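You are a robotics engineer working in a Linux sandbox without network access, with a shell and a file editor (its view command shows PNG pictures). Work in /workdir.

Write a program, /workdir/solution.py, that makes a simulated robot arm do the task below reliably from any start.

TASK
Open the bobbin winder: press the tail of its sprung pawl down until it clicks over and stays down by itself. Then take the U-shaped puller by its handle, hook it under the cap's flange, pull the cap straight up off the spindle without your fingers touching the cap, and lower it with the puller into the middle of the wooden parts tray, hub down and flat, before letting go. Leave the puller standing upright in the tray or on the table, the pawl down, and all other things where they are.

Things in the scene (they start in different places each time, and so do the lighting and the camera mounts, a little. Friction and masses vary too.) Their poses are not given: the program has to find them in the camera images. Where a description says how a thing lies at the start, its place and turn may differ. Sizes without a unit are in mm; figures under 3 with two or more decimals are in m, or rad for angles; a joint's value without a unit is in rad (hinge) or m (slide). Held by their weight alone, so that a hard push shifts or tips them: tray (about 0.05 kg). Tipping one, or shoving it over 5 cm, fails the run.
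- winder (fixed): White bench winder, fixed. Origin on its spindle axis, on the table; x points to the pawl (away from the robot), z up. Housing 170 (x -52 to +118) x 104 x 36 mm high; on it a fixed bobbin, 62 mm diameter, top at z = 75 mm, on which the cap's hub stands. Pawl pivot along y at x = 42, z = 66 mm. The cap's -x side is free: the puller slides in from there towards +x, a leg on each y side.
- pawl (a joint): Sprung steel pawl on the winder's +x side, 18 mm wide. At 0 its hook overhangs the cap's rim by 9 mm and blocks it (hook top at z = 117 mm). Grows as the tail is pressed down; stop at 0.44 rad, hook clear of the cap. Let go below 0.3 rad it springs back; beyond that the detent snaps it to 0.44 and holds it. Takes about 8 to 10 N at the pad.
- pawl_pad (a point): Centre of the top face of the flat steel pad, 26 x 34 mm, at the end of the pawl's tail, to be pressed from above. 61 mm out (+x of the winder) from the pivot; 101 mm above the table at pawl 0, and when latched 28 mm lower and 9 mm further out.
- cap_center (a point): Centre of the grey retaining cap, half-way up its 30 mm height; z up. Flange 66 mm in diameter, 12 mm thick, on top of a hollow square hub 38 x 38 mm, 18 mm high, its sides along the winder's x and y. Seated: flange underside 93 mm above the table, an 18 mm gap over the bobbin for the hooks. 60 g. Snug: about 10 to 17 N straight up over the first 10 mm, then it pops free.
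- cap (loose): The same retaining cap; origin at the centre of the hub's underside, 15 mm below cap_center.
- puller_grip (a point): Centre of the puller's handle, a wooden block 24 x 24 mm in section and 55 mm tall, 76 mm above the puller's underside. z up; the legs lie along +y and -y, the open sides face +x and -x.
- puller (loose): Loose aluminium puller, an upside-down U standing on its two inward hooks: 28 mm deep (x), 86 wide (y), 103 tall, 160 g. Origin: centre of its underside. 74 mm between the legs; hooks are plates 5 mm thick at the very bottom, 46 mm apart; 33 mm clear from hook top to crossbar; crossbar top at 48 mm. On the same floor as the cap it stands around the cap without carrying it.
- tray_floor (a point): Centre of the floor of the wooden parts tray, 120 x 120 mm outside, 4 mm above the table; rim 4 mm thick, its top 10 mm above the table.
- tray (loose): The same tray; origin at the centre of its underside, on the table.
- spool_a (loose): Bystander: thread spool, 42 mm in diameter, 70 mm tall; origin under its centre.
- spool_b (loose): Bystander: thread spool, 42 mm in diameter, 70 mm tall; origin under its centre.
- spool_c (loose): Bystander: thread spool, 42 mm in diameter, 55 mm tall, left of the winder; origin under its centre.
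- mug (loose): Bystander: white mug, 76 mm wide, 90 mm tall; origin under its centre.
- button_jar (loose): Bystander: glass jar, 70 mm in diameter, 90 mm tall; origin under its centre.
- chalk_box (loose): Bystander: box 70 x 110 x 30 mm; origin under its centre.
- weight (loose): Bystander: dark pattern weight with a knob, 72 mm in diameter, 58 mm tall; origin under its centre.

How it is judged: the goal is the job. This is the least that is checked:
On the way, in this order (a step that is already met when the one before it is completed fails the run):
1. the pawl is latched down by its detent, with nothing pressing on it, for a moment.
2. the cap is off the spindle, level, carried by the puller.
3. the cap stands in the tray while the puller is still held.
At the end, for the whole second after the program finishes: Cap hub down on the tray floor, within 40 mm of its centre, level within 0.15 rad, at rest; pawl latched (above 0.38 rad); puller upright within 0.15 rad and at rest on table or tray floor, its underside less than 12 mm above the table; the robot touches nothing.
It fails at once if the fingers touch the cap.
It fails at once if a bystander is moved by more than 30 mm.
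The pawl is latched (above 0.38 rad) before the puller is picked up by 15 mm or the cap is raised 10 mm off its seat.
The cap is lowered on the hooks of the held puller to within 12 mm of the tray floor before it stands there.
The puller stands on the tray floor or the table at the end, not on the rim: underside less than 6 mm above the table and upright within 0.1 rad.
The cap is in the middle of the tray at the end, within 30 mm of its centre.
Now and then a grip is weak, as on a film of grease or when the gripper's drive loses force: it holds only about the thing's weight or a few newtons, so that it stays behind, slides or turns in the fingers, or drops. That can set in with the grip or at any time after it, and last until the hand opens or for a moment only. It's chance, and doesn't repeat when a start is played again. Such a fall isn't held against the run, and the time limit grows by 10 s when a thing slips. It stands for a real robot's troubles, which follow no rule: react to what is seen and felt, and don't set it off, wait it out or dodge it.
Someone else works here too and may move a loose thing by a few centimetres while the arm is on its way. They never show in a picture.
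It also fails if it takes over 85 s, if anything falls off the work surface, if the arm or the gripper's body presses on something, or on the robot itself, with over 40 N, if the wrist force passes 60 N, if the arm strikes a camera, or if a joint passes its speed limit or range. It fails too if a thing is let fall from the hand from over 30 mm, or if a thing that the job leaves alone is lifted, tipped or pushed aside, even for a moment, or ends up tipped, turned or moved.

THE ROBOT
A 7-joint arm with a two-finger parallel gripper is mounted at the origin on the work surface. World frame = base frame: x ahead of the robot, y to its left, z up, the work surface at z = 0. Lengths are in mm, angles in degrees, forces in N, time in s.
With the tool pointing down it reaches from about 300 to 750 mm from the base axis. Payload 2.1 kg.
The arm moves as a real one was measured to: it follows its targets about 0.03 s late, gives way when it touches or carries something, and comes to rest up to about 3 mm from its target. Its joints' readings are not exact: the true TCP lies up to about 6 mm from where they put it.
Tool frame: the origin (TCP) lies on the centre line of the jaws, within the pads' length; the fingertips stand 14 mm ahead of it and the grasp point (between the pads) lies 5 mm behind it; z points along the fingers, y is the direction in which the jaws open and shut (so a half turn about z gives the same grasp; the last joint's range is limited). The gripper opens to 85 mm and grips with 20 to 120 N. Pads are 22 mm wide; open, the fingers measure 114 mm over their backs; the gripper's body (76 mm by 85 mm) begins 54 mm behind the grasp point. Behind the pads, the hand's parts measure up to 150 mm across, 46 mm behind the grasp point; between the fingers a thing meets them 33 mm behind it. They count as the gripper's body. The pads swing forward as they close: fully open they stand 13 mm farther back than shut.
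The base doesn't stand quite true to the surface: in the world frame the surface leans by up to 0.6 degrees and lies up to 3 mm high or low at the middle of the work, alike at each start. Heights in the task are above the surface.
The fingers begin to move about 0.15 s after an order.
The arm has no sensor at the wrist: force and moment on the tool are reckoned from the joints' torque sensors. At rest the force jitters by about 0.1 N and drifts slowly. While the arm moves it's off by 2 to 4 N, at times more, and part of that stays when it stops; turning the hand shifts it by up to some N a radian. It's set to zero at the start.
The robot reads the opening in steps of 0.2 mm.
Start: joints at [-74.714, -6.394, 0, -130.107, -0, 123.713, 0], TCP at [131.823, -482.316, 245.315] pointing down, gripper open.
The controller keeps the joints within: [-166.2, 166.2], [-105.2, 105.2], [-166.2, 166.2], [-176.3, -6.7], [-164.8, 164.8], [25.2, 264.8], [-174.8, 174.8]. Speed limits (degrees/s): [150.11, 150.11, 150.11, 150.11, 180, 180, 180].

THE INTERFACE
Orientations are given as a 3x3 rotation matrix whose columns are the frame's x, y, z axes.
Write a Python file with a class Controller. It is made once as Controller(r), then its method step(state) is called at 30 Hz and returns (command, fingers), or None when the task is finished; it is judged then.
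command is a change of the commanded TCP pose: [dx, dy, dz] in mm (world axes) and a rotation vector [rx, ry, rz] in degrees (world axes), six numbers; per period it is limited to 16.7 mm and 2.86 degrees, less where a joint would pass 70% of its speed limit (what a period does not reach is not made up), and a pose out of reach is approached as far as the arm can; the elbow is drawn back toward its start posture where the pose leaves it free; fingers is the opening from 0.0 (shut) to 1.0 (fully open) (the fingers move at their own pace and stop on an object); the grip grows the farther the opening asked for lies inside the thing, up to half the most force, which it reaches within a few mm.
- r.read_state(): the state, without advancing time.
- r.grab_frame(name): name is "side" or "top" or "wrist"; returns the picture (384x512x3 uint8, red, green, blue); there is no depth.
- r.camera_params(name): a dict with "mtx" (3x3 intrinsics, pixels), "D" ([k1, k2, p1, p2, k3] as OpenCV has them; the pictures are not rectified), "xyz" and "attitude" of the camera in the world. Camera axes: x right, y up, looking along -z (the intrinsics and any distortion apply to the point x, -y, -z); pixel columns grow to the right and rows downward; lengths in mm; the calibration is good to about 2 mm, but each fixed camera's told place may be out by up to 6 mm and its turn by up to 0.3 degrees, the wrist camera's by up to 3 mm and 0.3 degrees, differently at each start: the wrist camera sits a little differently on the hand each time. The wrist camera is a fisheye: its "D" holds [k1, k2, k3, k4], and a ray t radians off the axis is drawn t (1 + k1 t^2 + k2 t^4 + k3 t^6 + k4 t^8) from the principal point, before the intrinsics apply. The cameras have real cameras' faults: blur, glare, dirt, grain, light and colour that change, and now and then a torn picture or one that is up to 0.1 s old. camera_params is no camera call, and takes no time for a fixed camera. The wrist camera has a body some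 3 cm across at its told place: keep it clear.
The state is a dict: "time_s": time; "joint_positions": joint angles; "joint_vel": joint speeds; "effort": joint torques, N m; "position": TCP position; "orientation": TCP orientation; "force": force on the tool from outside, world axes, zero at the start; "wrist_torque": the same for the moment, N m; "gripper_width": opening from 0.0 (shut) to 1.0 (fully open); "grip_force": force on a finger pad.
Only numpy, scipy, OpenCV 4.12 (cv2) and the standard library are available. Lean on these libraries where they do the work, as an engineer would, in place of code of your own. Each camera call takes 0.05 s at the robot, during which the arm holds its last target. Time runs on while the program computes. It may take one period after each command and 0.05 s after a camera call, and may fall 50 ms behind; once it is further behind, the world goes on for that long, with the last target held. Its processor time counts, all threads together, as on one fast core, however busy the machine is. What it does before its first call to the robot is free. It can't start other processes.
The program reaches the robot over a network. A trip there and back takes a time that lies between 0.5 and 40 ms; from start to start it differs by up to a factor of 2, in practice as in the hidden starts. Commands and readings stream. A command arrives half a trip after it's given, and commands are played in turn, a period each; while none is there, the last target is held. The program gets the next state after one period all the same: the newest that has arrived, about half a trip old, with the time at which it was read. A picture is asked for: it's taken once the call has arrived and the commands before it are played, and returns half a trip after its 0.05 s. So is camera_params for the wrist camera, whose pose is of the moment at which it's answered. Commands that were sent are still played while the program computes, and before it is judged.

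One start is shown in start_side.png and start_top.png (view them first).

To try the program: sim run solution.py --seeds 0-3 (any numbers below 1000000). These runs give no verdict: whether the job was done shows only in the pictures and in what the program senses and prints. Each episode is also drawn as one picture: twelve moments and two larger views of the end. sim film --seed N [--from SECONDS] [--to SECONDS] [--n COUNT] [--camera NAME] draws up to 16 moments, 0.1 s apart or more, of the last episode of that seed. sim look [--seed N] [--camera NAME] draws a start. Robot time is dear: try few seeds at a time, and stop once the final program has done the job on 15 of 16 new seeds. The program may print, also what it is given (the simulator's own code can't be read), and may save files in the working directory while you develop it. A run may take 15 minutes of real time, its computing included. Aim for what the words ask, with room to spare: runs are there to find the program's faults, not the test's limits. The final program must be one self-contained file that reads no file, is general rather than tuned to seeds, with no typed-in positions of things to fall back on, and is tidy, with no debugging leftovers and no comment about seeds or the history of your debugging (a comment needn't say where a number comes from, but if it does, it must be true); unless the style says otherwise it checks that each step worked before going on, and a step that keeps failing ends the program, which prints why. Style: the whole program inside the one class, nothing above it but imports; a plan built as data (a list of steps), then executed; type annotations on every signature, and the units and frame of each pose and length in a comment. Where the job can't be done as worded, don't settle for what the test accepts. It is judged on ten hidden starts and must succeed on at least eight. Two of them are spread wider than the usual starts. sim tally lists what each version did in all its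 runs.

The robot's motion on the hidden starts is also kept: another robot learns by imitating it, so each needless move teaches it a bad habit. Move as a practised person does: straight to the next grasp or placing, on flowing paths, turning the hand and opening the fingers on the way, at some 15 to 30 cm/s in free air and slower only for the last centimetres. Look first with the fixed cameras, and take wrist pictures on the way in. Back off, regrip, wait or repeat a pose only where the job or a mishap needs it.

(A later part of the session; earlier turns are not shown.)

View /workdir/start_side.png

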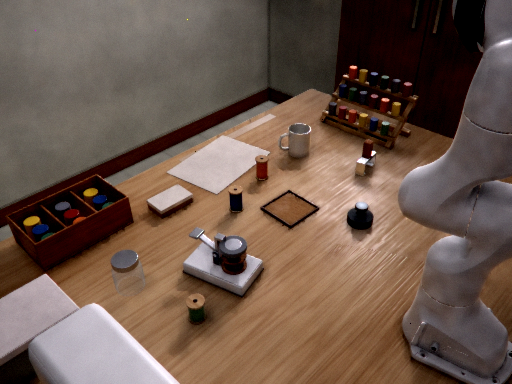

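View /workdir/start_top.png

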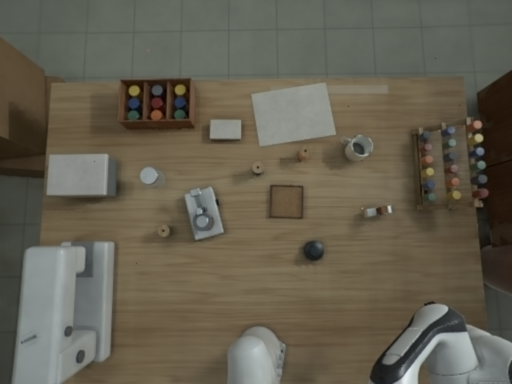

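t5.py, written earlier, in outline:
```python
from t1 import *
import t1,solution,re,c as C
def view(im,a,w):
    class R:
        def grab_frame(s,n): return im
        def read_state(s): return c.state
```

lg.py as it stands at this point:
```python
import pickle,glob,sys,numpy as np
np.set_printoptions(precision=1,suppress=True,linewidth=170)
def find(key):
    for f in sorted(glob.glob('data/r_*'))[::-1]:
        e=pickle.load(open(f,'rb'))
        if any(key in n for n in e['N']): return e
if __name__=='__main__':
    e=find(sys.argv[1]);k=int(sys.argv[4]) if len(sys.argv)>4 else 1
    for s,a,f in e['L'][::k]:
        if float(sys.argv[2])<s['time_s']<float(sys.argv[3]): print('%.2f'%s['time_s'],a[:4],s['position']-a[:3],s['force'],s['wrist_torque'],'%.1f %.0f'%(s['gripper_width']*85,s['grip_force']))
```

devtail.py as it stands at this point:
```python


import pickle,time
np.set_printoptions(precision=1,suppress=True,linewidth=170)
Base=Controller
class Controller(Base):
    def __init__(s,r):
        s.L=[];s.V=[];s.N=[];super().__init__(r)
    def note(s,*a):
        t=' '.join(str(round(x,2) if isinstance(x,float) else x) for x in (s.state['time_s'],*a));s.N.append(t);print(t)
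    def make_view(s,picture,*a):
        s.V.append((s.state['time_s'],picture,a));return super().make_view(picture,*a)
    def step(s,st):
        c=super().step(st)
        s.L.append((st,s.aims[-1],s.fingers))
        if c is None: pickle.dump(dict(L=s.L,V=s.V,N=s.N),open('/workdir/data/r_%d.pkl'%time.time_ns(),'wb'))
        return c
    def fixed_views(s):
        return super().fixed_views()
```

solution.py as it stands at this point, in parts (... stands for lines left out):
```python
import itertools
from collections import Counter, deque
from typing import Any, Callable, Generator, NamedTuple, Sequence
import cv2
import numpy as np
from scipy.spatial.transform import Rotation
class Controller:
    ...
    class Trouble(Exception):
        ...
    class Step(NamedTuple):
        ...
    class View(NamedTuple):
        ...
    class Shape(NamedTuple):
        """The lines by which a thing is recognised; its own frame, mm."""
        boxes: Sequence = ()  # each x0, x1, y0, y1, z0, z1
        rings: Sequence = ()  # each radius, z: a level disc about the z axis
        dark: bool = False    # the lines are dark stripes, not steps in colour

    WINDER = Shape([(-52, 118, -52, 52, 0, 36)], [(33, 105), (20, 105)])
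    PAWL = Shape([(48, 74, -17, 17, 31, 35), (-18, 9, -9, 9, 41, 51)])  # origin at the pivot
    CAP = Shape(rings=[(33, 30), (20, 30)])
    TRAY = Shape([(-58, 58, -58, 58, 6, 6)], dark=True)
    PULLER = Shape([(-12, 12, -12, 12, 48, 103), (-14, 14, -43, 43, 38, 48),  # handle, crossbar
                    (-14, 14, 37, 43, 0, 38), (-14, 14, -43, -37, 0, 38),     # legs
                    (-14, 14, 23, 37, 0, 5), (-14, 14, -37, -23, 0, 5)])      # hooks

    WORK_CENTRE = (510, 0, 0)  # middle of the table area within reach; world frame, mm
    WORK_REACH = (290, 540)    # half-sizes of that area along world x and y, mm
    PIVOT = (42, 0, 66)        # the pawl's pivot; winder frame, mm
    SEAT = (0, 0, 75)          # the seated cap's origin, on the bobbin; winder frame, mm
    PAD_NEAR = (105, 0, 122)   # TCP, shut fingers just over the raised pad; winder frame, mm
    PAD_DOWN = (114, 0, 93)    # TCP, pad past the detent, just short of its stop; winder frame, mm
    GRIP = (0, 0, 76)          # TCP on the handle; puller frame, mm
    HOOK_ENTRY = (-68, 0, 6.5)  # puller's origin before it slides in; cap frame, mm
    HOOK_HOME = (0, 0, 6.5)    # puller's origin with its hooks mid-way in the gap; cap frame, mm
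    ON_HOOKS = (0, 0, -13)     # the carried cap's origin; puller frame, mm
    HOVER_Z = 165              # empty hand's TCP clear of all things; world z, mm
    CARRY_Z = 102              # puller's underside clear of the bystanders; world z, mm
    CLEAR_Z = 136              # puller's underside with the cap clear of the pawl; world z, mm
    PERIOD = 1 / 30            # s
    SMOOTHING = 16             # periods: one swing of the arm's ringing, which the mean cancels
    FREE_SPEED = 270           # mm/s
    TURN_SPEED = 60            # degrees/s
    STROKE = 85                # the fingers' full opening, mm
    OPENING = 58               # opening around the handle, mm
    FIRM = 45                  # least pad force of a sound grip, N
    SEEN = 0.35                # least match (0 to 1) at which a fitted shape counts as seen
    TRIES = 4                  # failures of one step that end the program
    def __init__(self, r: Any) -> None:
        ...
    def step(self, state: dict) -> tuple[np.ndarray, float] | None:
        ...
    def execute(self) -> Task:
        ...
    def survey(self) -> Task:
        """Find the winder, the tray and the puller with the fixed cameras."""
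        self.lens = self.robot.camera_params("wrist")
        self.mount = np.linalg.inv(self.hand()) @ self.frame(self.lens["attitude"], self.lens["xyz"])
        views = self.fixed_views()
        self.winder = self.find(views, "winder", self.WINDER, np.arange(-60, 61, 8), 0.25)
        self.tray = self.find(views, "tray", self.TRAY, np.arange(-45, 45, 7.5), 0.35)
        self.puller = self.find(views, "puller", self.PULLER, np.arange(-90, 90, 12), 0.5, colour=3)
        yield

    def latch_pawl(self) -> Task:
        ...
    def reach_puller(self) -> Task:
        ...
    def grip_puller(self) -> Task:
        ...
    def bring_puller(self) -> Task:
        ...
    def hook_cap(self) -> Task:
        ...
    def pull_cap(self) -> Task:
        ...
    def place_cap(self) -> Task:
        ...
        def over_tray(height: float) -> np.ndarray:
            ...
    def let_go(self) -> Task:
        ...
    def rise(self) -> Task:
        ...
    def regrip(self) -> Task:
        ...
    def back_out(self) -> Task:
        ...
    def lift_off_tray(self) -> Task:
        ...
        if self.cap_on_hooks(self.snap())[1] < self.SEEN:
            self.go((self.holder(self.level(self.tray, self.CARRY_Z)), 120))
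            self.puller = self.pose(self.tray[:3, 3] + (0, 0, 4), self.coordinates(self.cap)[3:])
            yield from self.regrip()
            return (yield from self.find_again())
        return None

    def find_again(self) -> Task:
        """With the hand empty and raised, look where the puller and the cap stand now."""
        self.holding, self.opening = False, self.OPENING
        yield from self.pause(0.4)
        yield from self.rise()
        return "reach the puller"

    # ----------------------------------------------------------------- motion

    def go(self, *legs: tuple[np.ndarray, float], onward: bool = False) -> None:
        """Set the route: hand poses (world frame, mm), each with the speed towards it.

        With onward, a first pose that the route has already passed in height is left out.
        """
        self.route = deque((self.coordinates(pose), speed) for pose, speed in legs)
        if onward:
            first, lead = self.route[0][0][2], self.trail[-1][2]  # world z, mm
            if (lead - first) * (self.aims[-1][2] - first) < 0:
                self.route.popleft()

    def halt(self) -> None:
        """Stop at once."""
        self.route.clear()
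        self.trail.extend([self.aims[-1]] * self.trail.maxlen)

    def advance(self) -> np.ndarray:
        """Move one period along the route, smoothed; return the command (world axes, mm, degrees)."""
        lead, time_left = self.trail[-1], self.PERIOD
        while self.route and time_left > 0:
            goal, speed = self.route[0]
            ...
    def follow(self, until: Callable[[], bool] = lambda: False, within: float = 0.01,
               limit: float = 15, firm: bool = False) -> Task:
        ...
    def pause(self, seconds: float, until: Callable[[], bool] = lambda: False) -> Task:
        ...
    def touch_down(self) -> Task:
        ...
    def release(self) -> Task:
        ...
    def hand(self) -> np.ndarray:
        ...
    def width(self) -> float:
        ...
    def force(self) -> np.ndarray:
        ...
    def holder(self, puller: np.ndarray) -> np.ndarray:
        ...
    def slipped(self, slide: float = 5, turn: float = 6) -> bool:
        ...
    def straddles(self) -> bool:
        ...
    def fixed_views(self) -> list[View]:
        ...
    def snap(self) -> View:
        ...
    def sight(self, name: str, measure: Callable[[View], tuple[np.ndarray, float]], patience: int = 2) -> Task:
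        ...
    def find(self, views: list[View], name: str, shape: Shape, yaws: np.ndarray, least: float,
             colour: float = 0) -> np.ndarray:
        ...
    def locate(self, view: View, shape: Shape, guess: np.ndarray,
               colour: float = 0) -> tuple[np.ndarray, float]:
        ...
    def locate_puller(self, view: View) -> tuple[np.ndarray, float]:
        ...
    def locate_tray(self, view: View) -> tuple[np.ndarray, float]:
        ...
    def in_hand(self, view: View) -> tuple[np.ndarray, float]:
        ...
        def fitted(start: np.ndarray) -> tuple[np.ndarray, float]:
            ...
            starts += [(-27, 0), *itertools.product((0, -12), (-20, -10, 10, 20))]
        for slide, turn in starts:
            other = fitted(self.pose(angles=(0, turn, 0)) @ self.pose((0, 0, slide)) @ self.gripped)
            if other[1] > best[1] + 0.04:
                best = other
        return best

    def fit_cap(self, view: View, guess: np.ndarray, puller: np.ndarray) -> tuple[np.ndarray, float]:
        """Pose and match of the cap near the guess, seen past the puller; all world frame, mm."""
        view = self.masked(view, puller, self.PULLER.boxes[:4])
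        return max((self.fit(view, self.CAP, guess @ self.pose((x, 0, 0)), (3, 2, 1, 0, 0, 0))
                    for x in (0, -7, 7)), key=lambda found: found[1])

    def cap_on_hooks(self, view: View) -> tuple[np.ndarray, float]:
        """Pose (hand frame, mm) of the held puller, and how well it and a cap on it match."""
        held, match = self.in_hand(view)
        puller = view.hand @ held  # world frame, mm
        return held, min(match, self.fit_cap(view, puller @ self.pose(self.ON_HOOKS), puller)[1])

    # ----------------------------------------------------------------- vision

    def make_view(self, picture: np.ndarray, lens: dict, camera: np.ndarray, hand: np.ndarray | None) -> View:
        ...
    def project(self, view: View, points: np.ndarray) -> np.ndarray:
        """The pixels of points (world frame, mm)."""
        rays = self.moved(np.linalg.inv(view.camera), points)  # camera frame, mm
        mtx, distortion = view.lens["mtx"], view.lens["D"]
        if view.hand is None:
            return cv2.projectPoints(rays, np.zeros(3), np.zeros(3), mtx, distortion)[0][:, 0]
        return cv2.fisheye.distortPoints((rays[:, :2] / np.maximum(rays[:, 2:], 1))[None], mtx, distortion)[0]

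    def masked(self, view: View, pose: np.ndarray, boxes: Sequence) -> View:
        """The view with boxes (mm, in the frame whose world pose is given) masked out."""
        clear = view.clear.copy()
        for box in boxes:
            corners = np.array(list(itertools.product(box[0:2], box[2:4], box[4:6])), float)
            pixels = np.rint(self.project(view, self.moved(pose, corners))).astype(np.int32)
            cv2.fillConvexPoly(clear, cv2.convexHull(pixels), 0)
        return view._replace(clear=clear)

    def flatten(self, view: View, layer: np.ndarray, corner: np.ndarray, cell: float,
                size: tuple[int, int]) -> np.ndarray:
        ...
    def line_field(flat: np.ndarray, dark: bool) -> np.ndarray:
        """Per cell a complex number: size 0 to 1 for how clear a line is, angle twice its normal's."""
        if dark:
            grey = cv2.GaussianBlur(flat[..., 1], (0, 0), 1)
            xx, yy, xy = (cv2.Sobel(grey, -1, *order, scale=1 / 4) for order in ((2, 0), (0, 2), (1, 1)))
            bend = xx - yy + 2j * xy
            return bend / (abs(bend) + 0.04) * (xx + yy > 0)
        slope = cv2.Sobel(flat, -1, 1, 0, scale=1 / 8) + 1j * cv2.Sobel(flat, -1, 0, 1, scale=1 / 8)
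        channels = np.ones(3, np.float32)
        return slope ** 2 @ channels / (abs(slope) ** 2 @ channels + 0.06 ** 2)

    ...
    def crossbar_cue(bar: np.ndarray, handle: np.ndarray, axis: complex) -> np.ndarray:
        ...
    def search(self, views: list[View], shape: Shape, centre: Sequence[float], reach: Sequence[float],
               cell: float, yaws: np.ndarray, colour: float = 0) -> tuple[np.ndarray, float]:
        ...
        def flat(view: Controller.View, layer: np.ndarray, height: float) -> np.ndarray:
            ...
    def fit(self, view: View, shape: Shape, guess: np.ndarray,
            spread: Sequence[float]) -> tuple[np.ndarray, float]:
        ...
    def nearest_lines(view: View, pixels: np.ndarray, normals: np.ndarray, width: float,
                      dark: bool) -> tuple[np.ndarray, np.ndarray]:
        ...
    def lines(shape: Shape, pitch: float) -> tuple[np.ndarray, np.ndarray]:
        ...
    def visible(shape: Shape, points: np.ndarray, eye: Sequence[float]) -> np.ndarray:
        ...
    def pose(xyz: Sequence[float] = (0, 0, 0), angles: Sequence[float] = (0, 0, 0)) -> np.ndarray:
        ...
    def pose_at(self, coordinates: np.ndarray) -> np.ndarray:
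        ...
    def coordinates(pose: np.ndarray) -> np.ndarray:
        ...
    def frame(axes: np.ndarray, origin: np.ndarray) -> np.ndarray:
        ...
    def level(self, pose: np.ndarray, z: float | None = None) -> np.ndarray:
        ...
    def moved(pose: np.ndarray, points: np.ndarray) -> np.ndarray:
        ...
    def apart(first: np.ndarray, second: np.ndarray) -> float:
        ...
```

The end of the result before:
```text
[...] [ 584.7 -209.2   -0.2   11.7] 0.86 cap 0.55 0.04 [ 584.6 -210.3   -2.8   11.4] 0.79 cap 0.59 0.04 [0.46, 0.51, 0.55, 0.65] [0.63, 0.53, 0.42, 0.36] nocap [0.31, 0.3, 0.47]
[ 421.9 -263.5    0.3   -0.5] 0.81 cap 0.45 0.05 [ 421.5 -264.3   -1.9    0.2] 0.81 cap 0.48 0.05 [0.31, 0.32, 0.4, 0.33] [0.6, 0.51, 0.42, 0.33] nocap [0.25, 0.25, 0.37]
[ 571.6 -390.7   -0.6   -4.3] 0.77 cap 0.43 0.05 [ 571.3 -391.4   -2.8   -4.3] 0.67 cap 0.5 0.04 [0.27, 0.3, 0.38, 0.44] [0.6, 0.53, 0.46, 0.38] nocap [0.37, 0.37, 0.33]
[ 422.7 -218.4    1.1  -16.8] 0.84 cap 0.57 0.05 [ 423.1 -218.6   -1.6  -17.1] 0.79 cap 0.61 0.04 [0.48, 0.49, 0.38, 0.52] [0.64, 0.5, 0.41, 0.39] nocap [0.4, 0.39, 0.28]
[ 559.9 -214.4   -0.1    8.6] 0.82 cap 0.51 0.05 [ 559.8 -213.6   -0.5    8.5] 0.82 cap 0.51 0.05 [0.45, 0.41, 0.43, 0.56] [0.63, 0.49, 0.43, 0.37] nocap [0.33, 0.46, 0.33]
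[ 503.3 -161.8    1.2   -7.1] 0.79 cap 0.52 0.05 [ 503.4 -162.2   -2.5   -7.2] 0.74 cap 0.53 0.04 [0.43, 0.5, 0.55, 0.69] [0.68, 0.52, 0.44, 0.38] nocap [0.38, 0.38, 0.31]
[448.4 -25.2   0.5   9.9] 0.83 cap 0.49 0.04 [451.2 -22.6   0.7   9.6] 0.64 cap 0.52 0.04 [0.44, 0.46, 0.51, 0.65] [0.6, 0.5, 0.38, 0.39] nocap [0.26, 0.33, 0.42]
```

```bash
cd /workdir; cat > t6.py <<'E'
from t5 import *
O=[]
for f in sorted(glob.glob('data/r_*'))[-12:]:
    e=pickle.load(open(f,'rb'));c.held=c.gripped=c.pose_at(list(notes(e,'held puller'))[0][1]);o=[]
    for key in(' cap [',' tray [','held puller'):
      for v,q,im in notes(e,key):
        h,m=c.in_hand(v);P=v.hand@h;cp,m=c.fit_cap(v,P@c.pose(c.ON_HOOKS),P)
        v2=c.masked(v,P,[(-16,40,-45,45,38,48)]);ms=[c.fit(v2,c.Shape(rings=[(33,30)]),P@c.pose((x,0,-13)),(3,1,1,0,0,0))[1] for x in(0,-7,7)]
        o+=['%.2f/%.2f'%(m,max(ms))]
        if key==' cap [': O.append(draw(v,im,cp,c.lines(c.CAP,4)[0],4,50))
      o+=['|']
    print(*o)
cv2.imwrite('a.png',np.vstack([np.hstack(O[i*4:i*4+4]) for i in range(3)]))
E
python3 t6.py
```

View /workdir/a.png

```text
Traceback (most recent call last):
  File "/workdir/t6.py", line 10, in <module>
    if key==' cap [': O.append(draw(v,im,cp,c.lines(c.CAP,4)[0],4,50))
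                               ~~~~^^^^^^^^^^^^^^^^^^^^^^^^^^^^^^^^^^
  File "/workdir/t1.py", line 7, in draw
    u=c.project(v,c.carry(pose,pts));m=np.rint((u.min(0)+u.max(0))/2)
                  ^^^^^^^
AttributeError: 'Controller' object has no attribute 'carry'
```

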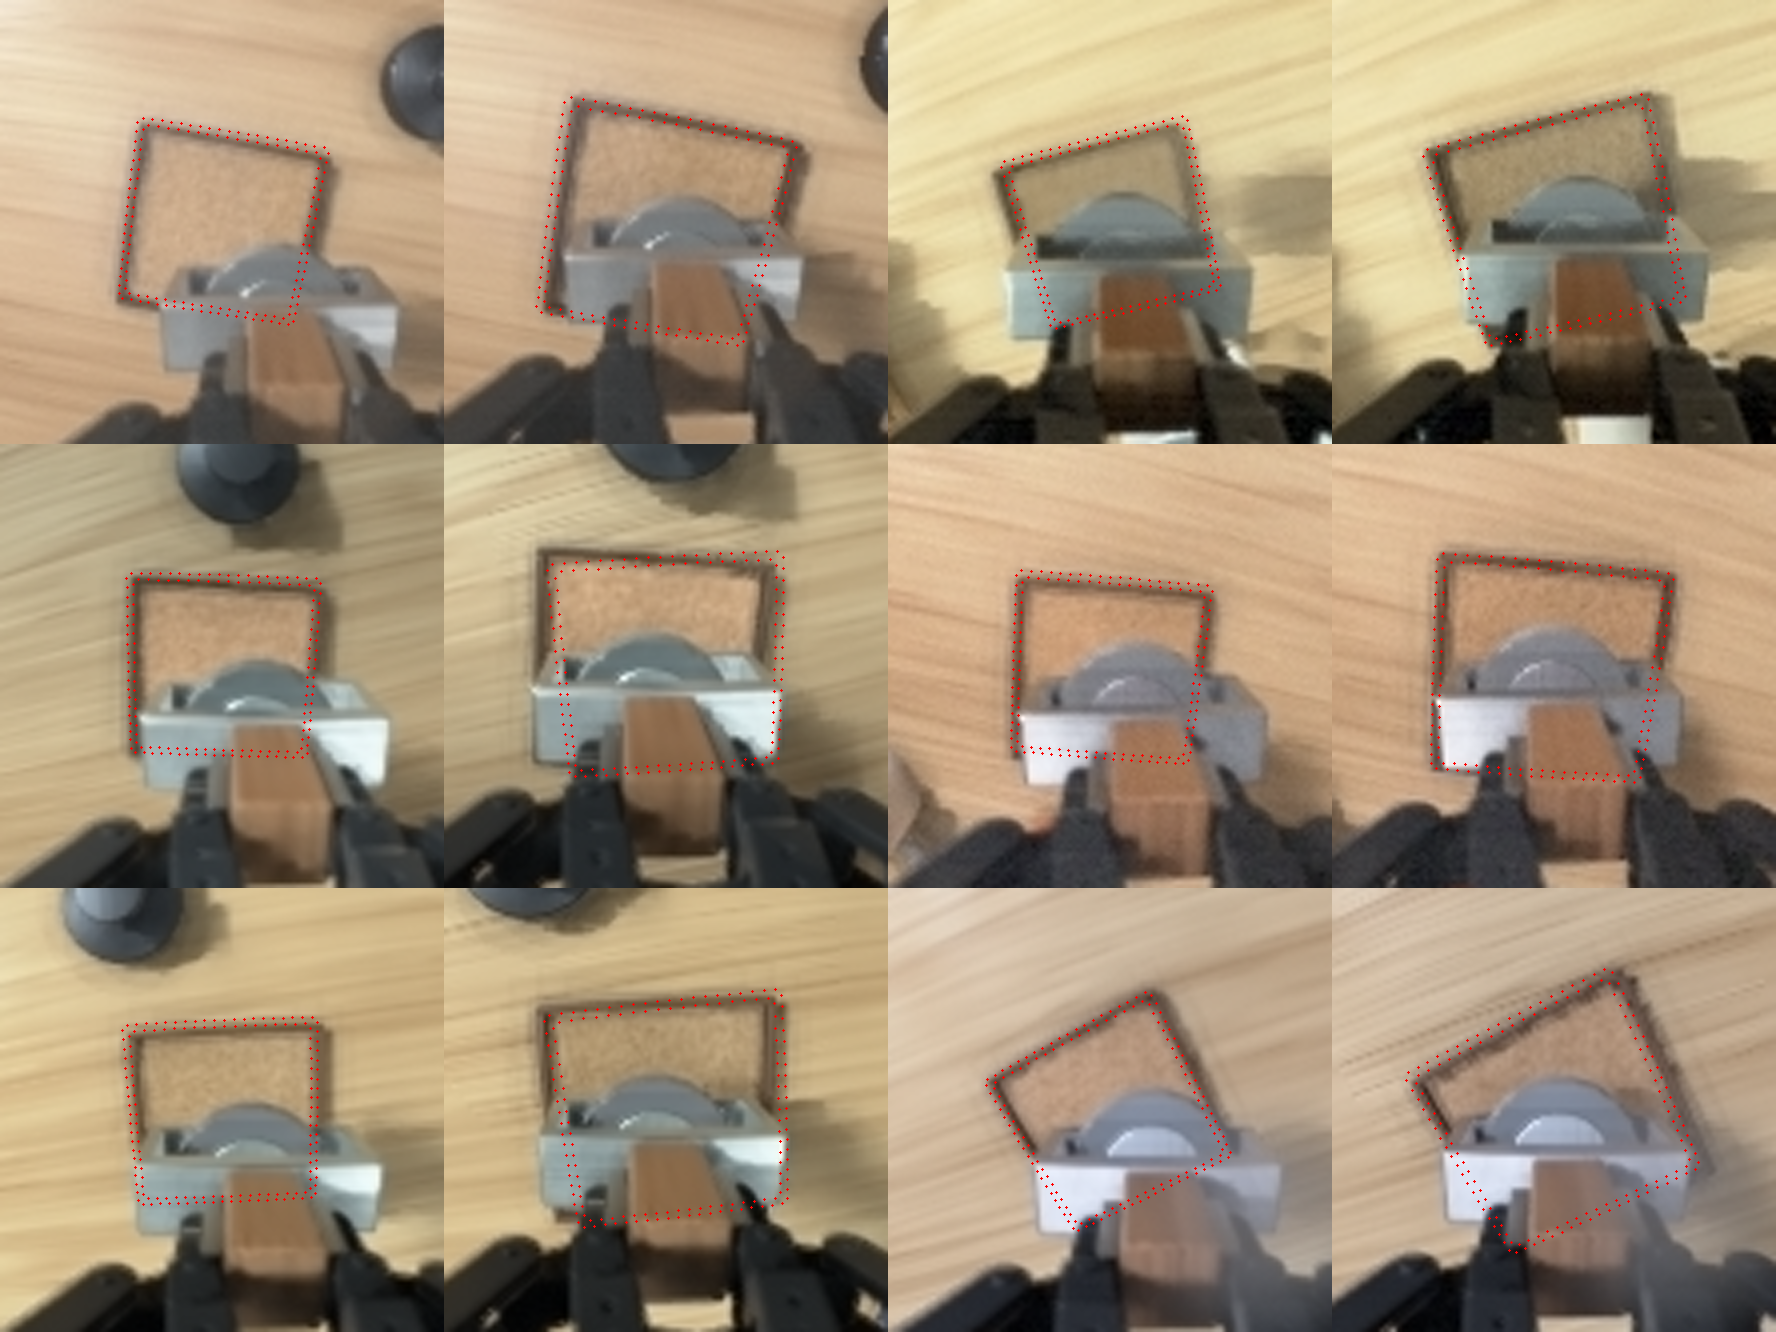

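```bash
cd /workdir; sed -i 's/c.carry/c.moved/' t1.py; sed -i 's/(-16,40,-45,45,38,48)/(-13,60,-45,45,0,48)/' t6.py; python3 t6.py
cat > t7.py <<'E'
from t5 import *
for sig,h0 in((1,.04),(1.4,.025),(1.8,.015)):
  def lf(flat,dark):
    grey = cv2.GaussianBlur(flat[..., 1], (0, 0), sig)
    xx, yy, xy = (cv2.Sobel(grey, -1, *order, scale=1 / 4) for order in ((2, 0), (0, 2), (1, 1)))
    bend = xx - yy + 2j * xy
    return bend / (abs(bend) + h0) * (xx + yy > 0)
  c.line_field=lf;o=[]
  for d in C.D:
    V=[c.make_view(d[n][0],d[n+'_p'],T(d[n+'_p']['attitude'],d[n+'_p']['xyz']),None) for n in('top','side')]
    P,s=c.search(V,c.TRAY,c.WORK_CENTRE,c.WORK_REACH,4,np.arange(-45,45,7.5))
    V2=[c.masked(v,P,[(-70,70,-70,70,0,10)]) for v in V];o.append((s,c.search(V2,c.TRAY,c.WORK_CENTRE,c.WORK_REACH,4,np.arange(-45,45,7.5))[1]))
  o=np.array(o);print(sig,o[:,0].min(),o[:,1].max(),np.sort(o[:,0]/o[:,1])[:5].round(2).tolist())
E
python3 t7.py
```

View /workdir/a.png

```text
0.64/0.75 | 0.61/0.60 0.61/0.55 | 0.29/0.41 0.28/0.26 0.39/0.21 |
0.71/0.76 | 0.62/0.67 0.61/0.64 | 0.35/0.36 0.38/0.33 0.34/0.31 |
0.77/0.87 | 0.64/0.80 0.65/0.72 | 0.31/0.26 0.31/0.24 0.45/0.48 |
0.75/0.93 | 0.52/0.73 0.50/0.72 | 0.32/0.42 0.35/0.31 0.36/0.46 |
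0.65/0.83 | 0.58/0.79 0.62/0.77 | 0.27/0.27 0.34/0.26 0.29/0.18 |
0.72/0.88 | 0.60/0.65 0.59/0.66 | 0.31/0.22 0.30/0.26 0.47/0.31 |
0.56/0.77 | 0.45/0.51 0.48/0.56 | 0.25/0.19 0.25/0.23 0.37/0.23 |
0.52/0.67 | 0.43/0.50 0.50/0.56 | 0.37/0.51 0.37/0.66 0.33/0.33 |
0.78/0.77 | 0.64/0.68 0.71/0.67 | 0.40/0.44 0.39/0.44 0.28/0.21 |
0.66/0.74 | 0.52/0.51 0.51/0.55 | 0.33/0.37 0.46/0.36 0.33/0.15 |
0.60/0.64 | 0.59/0.79 0.53/0.70 | 0.38/0.39 0.38/0.35 0.31/0.18 |
0.64/0.58 | 0.66/0.58 0.70/0.62 | 0.26/0.23 0.33/0.16 0.42/0.37 |
1 0.34767186641693115 0.372861385345459 [1.28, 1.37, 1.38, 1.4, 1.56]
1.4 0.38412246108055115 0.3735913336277008 [1.42, 1.45, 1.55, 1.65, 1.68]
1.8 0.3706966042518616 0.3817310035228729 [1.45, 1.47, 1.58, 1.65, 1.68]
```

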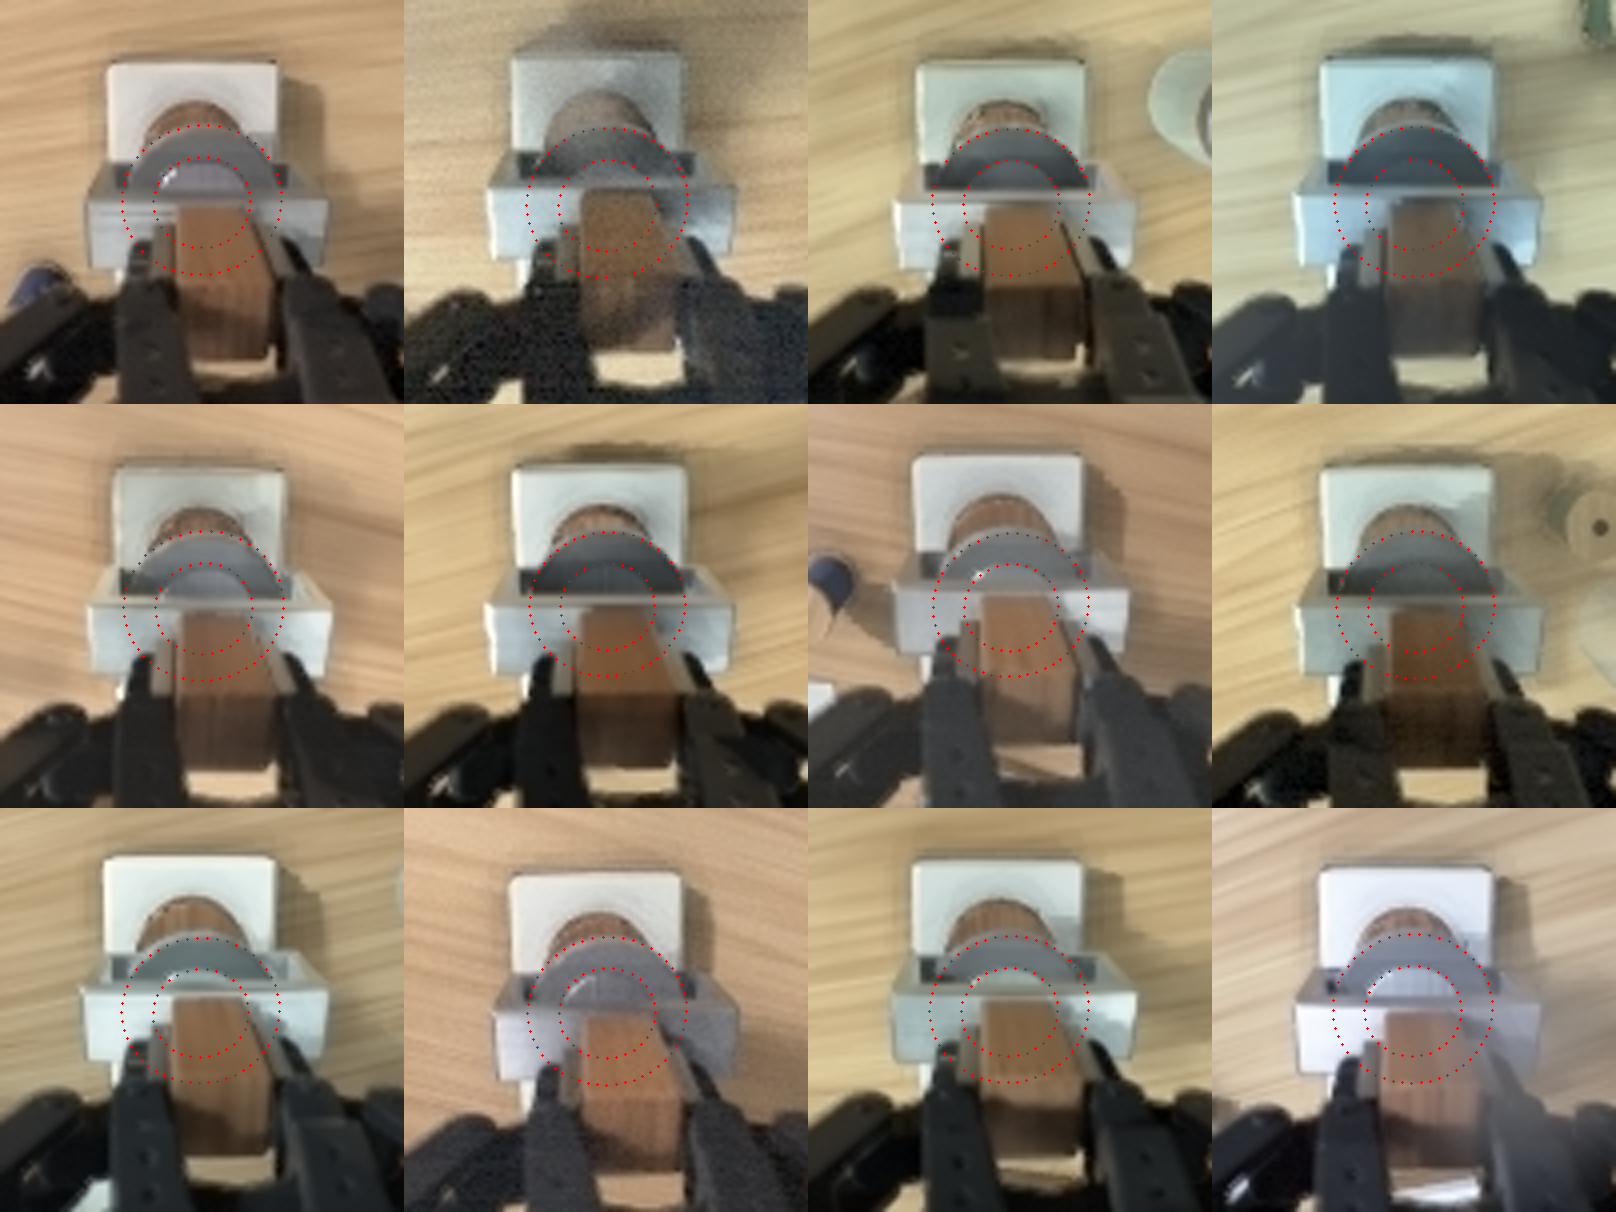

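```bash
cd /workdir; python3 - <<'E'
s=open('solution.py').read()
def rep(a,b):
    global s
    assert s.count(a)==1,(s.count(a),a); s=s.replace(a,b)
rep("cv2.GaussianBlur(flat[..., 1], (0, 0), 1)","cv2.GaussianBlur(flat[..., 1], (0, 0), 1.4)")
rep("abs(bend) + 0.04","abs(bend) + 0.025")
rep("""        self.tray = self.find(views, "tray", self.TRAY, np.arange(-45, 45, 7.5), 0.35)
""","""        rest = [self.masked(view, self.winder, self.WINDER.boxes) for view in views]
        self.tray = self.find(rest, "tray", self.TRAY, np.arange(-45, 45, 7.5), 0.25)
""")
rep("""    CAP = Shape(rings=[(33, 30), (20, 30)])
""","""    CAP = Shape(rings=[(33, 30), (20, 30)])
    FLANGE = Shape(rings=[(33, 18)])  # the cap's outline as seen past the puller
""")
a=s.index("    def fit_cap(");b=s.index("    def cap_on_hooks")
s=s[:a]+'''    def fit_cap(self, view: View, guess: np.ndarray, puller: np.ndarray) -> tuple[np.ndarray, float]:
        """Pose and match of a cap between the puller's legs, near the guess; all world frame, mm."""
        free = self.masked(view, puller, [(-13, 60, -45, 45, 0, 48)])  # all but its -x side; puller frame, mm
        cap, match = max((self.fit(free, self.FLANGE, guess @ self.pose((x, 0, 0)), (3, 1.5, 1, 0, 0, 0))
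                          for x in (0, -7, 7)), key=lambda found: found[1])
        flange = self.blueness(view, cap, [(-28, y, 30) for y in range(-8, 9, 2)])       # cap frame, mm
        crossbar = self.blueness(view, puller, [(x, y, 48) for x in (-8, -2) for y in (-38, -34, 34, 38)])
        return cap, match if flange > crossbar - 0.18 else 0.0  # both are grey, the wood is not

'''+s[b:]
rep('''    def masked(''','''    def blueness(self, view: View, pose: np.ndarray, points: Sequence) -> float:
        """Median log of blue over red at points (mm, in the frame whose world pose is given)."""
        pixels = self.project(view, self.moved(pose, np.array(points, float))).astype(np.float32)
        colours = cv2.remap(view.image, pixels[None], None, cv2.INTER_LINEAR)[0]
        return float(np.median(colours[:, 2] - colours[:, 0]))

    def masked(''')
a=s.index("    def find_again(");b=s.index("    # ----------------------------------------------------------------- motion")
s=s[:a]+'''    def find_again(self) -> Task:
        """With the hand empty and raised, look where the puller and the cap stand now."""
        self.holding, self.opening = False, self.OPENING
        here = self.pose_at(self.aims[-1])  # world frame, mm
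        floors = [self.winder[2, 3]]        # heights the puller may stand at; world z, mm
        if self.apart(here, self.winder) < 130:
            floors += [floors[0] + 36, floors[0] + self.SEAT[2]]
        yield from self.release()
        for ahead in (0, 70):  # the second place shows what the fingers hide from the first; hand x, mm
            self.go((self.level(here @ self.pose((ahead, 0, 0)), max(floors[-1] + self.HOVER_Z, here[2, 3])), 150))
            yield from self.follow(limit=25)
            view = self.snap()
            found = []
            for z in floors:
                rough, _ = self.search([view], self.PULLER, (*here[:2, 3], z), (200, 200), 3,
                                       np.arange(-90, 90, 9), colour=float(z == floors[0]))
                found.append(self.fit(view, self.PULLER, rough, (5, 5, 3, 4, 0, 0)))
            puller, match = max(found, key=lambda entry: entry[1])
            print([(self.coordinates(p)[:4], round(m, 2)) for p, m in found])
            if match > 0.48:
                self.puller = puller
                return "reach the puller"
        raise self.Trouble("the puller is not standing anywhere near")

'''+s[b:]
open('solution.py','w').write(s)
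E
cat > devtail.py <<'E'


import pickle,time
np.set_printoptions(precision=1,suppress=True,linewidth=170)
Base=Controller
class Controller(Base):
    def __init__(s,r):
        s.L=[];s.V=[];s.N=[];s.cur=None;s.k=0;s.inj=None;super().__init__(r)
        def wrap(st):
            def act():
                s.cur=st.name;s.k=0;s.note('STEP',st.name);return (yield from st.action())
            return st._replace(action=act)
        s.plan=[wrap(x) for x in s.plan]
    def note(s,*a):
        t=' '.join(str(round(x,2) if isinstance(x,float) else x) for x in (s.state['time_s'],*a));s.N.append(t);print('#',t)
    def make_view(s,picture,*a):
        s.V.append((s.state['time_s'],picture,(*a,s.width())));return super().make_view(picture,*a)
    def sight(s,name,measure,**k):
        def m(v):
            p,q=measure(v);s.note(name,s.coordinates(p),q);return p,q
        return super().sight(name,m,**k)
    def touch_down(s):
        yield from super().touch_down();s.note('touch',s.coordinates(np.linalg.inv(s.tray)@s.hand()@s.held),s.force())
    def step(s,st):
        c=super().step(st);s.k+=1
        if c is not None and INJ:
            if s.inj is None and s.cur==INJ[0] and s.k==INJ[1]: s.inj=INJ[3];s.note('INJECT',s.coordinates(s.hand()))
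            if s.inj:
                s.inj=0 if s.opening>0 else s.inj-1
                if s.opening==0: c=(c[0],INJ[2]/85)
        s.L.append((st,s.aims[-1],s.opening))
        if c is None:
            s.snap();s.fixed_views();pickle.dump(dict(L=s.L,V=s.V,N=s.N),open('/workdir/data/r_%d.pkl'%time.time_ns(),'wb'))
        return c
E
cat > go.sh <<'E'
# go.sh seeds injection
(cat solution.py; echo "INJ=${2:-None}"; cat devtail.py) > dev.py; sim run dev.py --seeds $1 | sed 's/(forces.*limit)//' > o.txt
E
sh go.sh 16-19; cut -c1-160 o.txt
```

```text
seed 16: ran (20.21 s, 0.31 s of it while the program computed)
  peaks : {'wrist_N': 6.95, 'joint_speed': 0.38}; upsets: ['puller was moved 20 mm at 6.1 s']
  printed:
    # 0.0 STEP find the things
    # 0.46 STEP latch the pawl
    # 3.42 winder [513.   54.5  -0.4  -5.4   0.    0. ] 0.65
    # 4.99 winder [510.2  54.3   0.1  -6.2   0.    0. ] 0.68
    # 5.42 STEP reach the puller
    # 7.11 puller [ 628.9 -273.1   -1.    28.     0.     0. ] 0.6
    # 7.78 puller [ 629.  -272.5   -1.5   27.     0.     0. ] 0.59
    # 8.5 STEP grip the puller
    # 9.1 held puller [  2.5   0.8 -75.   -0.   -0.4   0. ] 0.64
    # 9.1 STEP bring the puller
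    # 9.49 held puller [  3.1   0.2 -74.9  -0.   -0.9  -0. ] 0.69
    # 11.09 STEP hook the cap
    # 11.79 held puller [ -0.1  -0.5 -75.7   0.2   0.9  -0. ] 0.52
    # 13.35 held puller [  0.7  -0.5 -74.3   0.1  -0.1  -0. ] 0.52
    # 13.35 STEP pull the cap
    # 14.31 cap on the hooks [  0.8  -0.5 -74.7   0.    0.   -0. ] 0.5
    # 14.41 STEP place the cap
    # 15.94 cap on the hooks [  0.5  -0.4 -74.8  -0.2   0.2   0. ] 0.48
    # 15.94 tray [ 585.9 -119.2   -0.9   -9.8    0.     0. ] 0.75
    # 17.43 touch [ 0.2 -0.2  4.5  3.7  0.1 -0.1] [1.2 2.3 5.2]
    # 17.43 STEP let go
    # 18.62 puller [ 585.7 -118.9    2.3   -6.     0.     0. ] 0.57
    # 18.62 cap [ 585.9 -119.3    2.3   -6.     0.     0. ] 0.63
    Done: the pawl is latched, and the cap and the puller stand in the tray.
seed 17: ran (20.53 s, 0.32 s of it while the program computed)
  peaks : {'wrist_N': 8.33, 'joint_speed': 0.35}
  printed:
    # 0.0 STEP find the things
    # 0.47 STEP latch the pawl
    # 3.9 winder [580.6 149.2   0.1  -5.6   0.    0. ] 0.61
    # 5.46 winder [578.9 148.9   2.4  -5.1   0.    0. ] 0.59
    # 5.89 STEP reach the puller
    # 7.45 puller [518.1 -90.1  -1.3   4.1   0.    0. ] 0.66
    # 8.01 puller [519.  -89.8  -3.5   3.5   0.    0. ] 0.69
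    # 8.77 STEP grip the puller
    # 9.33 held puller [ -0.2   0.5 -72.3   0.4   0.1   0. ] 0.71
    # 9.33 STEP bring the puller
    # 9.72 held puller [ -0.5   0.1 -70.8   0.5  -0.3   0. ] 0.66
    # 10.72 STEP hook the cap
    # 11.42 held puller [ -0.9  -0.1 -71.7   0.5   0.3   0. ] 0.65
    # 12.94 held puller [ -0.5  -0.1 -71.    0.6  -0.2   0. ] 0.63
    # 12.94 STEP pull the cap
    # 13.94 cap on the hooks [ -0.8   0.1 -70.8   0.5   0.    0. ] 0.61
    # 14.03 STEP place the cap
    # 16.3 cap on the hooks [ -0.5   0.1 -71.1   0.5  -0.1   0. ] 0.65
    # 16.3 tray [ 522.7 -232.5   -3.   -11.2    0.     0. ] 0.72
    # 17.72 touch [ 0.2  0.2  8.1  6.2  0.  -0.1] [-3.7 -0.1  4.4]
    # 17.72 STEP let go
    # 18.95 puller [ 522.8 -232.     3.5   -4.9    0.     0. ] 0.65
    # 18.95 cap [ 523.8 -231.6    3.5   -4.9    0.     0. ] 0.7
    Done: the pawl is latched, and the cap and the puller stand in the tray.
seed 18: ran (20.05 s, 0.3 s of it while the program computed)
  peaks : {'wrist_N': 6.64, 'joint_speed': 0.51}; upsets: ['puller was moved 35 mm at 2.2 s']
  printed:
    # 0.0 STEP find the things
    # 0.45 STEP latch the pawl
    # 3.18 winder [421.9  65.1  -1.7 -16.9   0.    0. ] 0.69
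    # 4.74 winder [420.2  65.8  -0.1 -16.7   0.    0. ] 0.62
    # 5.17 STEP reach the puller
    # 6.43 puller [ 500.9 -148.1   -0.8   31.7    0.     0. ] 0.58
    # 7.12 puller [ 500.8 -147.3   -1.5   32.6    0.     0. ] 0.61
    # 7.88 STEP grip the puller
    # 8.48 held puller [ -0.9   0.7 -75.4   0.1   1.2   0. ] 0.59
    # 8.48 STEP bring the puller
    # 8.88 held puller [ -0.9   0.8 -75.5   0.5   1.3   0. ] 0.55
    # 10.1 STEP hook the cap
    # 10.8 held puller [ -0.4   0.4 -74.7   0.4   1.3   0. ] 0.56
    # 12.32 held puller [  0.3   0.5 -74.4   0.3   0.1   0. ] 0.54
    # 12.32 STEP pull the cap
    # 13.32 cap on the hooks [ -0.    0.4 -74.7   0.3   0.7   0. ] 0.52
    # 13.42 STEP place the cap
    # 15.78 cap on the hooks [ -0.    0.5 -74.5   0.1  -0.1   0. ] 0.47
    # 15.78 tray [ 601.6 -311.3    0.9   -6.8    0.     0. ] 0.55
    # 17.27 touch [ 0.3  0.8  4.2 -9.9 -0.1 -0. ] [ 0.2 -2.7  3.1]
    # 17.27 STEP let go
    # 18.47 puller [ 602.3 -310.9    3.6  -17.6    0.     0. ] 0.53
    # 18.47 cap [ 601.  -311.1    3.7  -17.6    0.     0. ] 0.62
    Done: the pawl is latched, and the cap and the puller stand in the tray.
seed 19: ran (19.86 s, 0.31 s of it while the program computed)
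  peaks : {'wrist_N': 8.28, 'joint_speed': 0.23}
  printed:
    # 0.0 STEP find the things
    # 0.45 STEP latch the pawl
    # 3.32 winder [431.9  90.9  -2.5 -17.8   0.    0. ] 0.65
    # 4.88 winder [430.9  90.7  -0.7 -17.7   0.    0. ] 0.62
    # 5.29 STEP reach the puller
    # 7.04 puller [ 411.  -267.4   -0.5   -4.1    0.     0. ] 0.6
    # 7.6 puller [ 411.5 -267.6   -2.5   -3.     0.     0. ] 0.62
    # 8.32 STEP grip the puller
    # 8.88 held puller [  1.5  -0.8 -75.5  -0.1  -1.1   0. ] 0.68
    # 8.88 STEP bring the puller
    # 9.24 held puller [  0.5  -0.9 -74.6   0.1   0.1  -0. ] 0.67
    # 10.82 STEP hook the cap
    # 11.53 held puller [  0.4  -1.1 -75.1   0.1   0.1  -0. ] 0.62
    # 13.04 held puller [  0.7  -0.9 -74.6   0.1  -0.   -0. ] 0.62
    # 13.04 STEP pull the cap
    # 14.03 cap on the hooks [  0.6  -1.1 -74.4   0.1  -0.   -0. ] 0.6
    # 14.12 STEP place the cap
    # 15.72 cap on the hooks [  0.5  -0.8 -74.5   0.    0.1  -0. ] 0.62
    # 15.72 tray [ 504.4 -112.5   -1.8   14.8    0.     0. ] 0.66
    # 17.12 touch [  0.1  -0.5   6.3 -32.5   0.   -0.2] [-1.8  0.9  4.5]
    # 17.12 STEP let go
    # 18.29 puller [ 504.4 -113.3    2.9  -17.9    0.     0. ] 0.66
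    # 18.29 cap [ 507.2 -114.2    2.8  -17.9    0.     0. ] 0.74
    Done: the pawl is latched, and the cap and the puller stand in the tray.
seed 16 drawn, picture: /workdir/pics/film_47_16.png
seed 17 drawn, picture: /workdir/pics/film_47_17.png
seed 18 drawn, picture: /workdir/pics/film_47_18.png
seed 19 drawn, picture: /workdir/pics/film_47_19.png
4 run
```

View /workdir/pics/film_47_16.png

```bash
cd /workdir; cat > pl.py <<'E'
from lg import *
import cv2
e=find(sys.argv[1]);t=np.array([s['time_s'] for s,_,_ in e['L']]);P=np.array([s['position'] for s,_,_ in e['L']]);F=np.array([s['force'] for s,_,_ in e['L']])
v=np.linalg.norm(np.diff(P,axis=0),axis=1)/np.maximum(np.diff(t),1e-3)
im=np.full((900,1700,3),255,'u1');X=lambda t:t/t.max()*1680
def pl(x,y,c): cv2.polylines(im,[np.c_[x,y].astype('i4')],False,c,1,cv2.LINE_AA)
x=X(t);pl(x[1:],350-v,(0,0,255));pl(x,700-P[:,2]*1.4,(255,0,0))
for k,c in enumerate([(0,0,200),(0,150,0),(200,0,0)]):pl(x,780-F[:,k]*10,c)
for y in(350,250,150,50,780):cv2.line(im,(0,y),(1700,y),(200,200,200))
for s in range(int(t.max())+1):cv2.putText(im,str(s),(int(s/t.max()*1680),890),0,.5,0)
for w in e['V']:cv2.circle(im,(int(w[0]/t.max()*1680),355),3,0,-1)
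cv2.imwrite('a.png',im)
E
python3 pl.py "628.9 -273.1"
```

View /workdir/a.png

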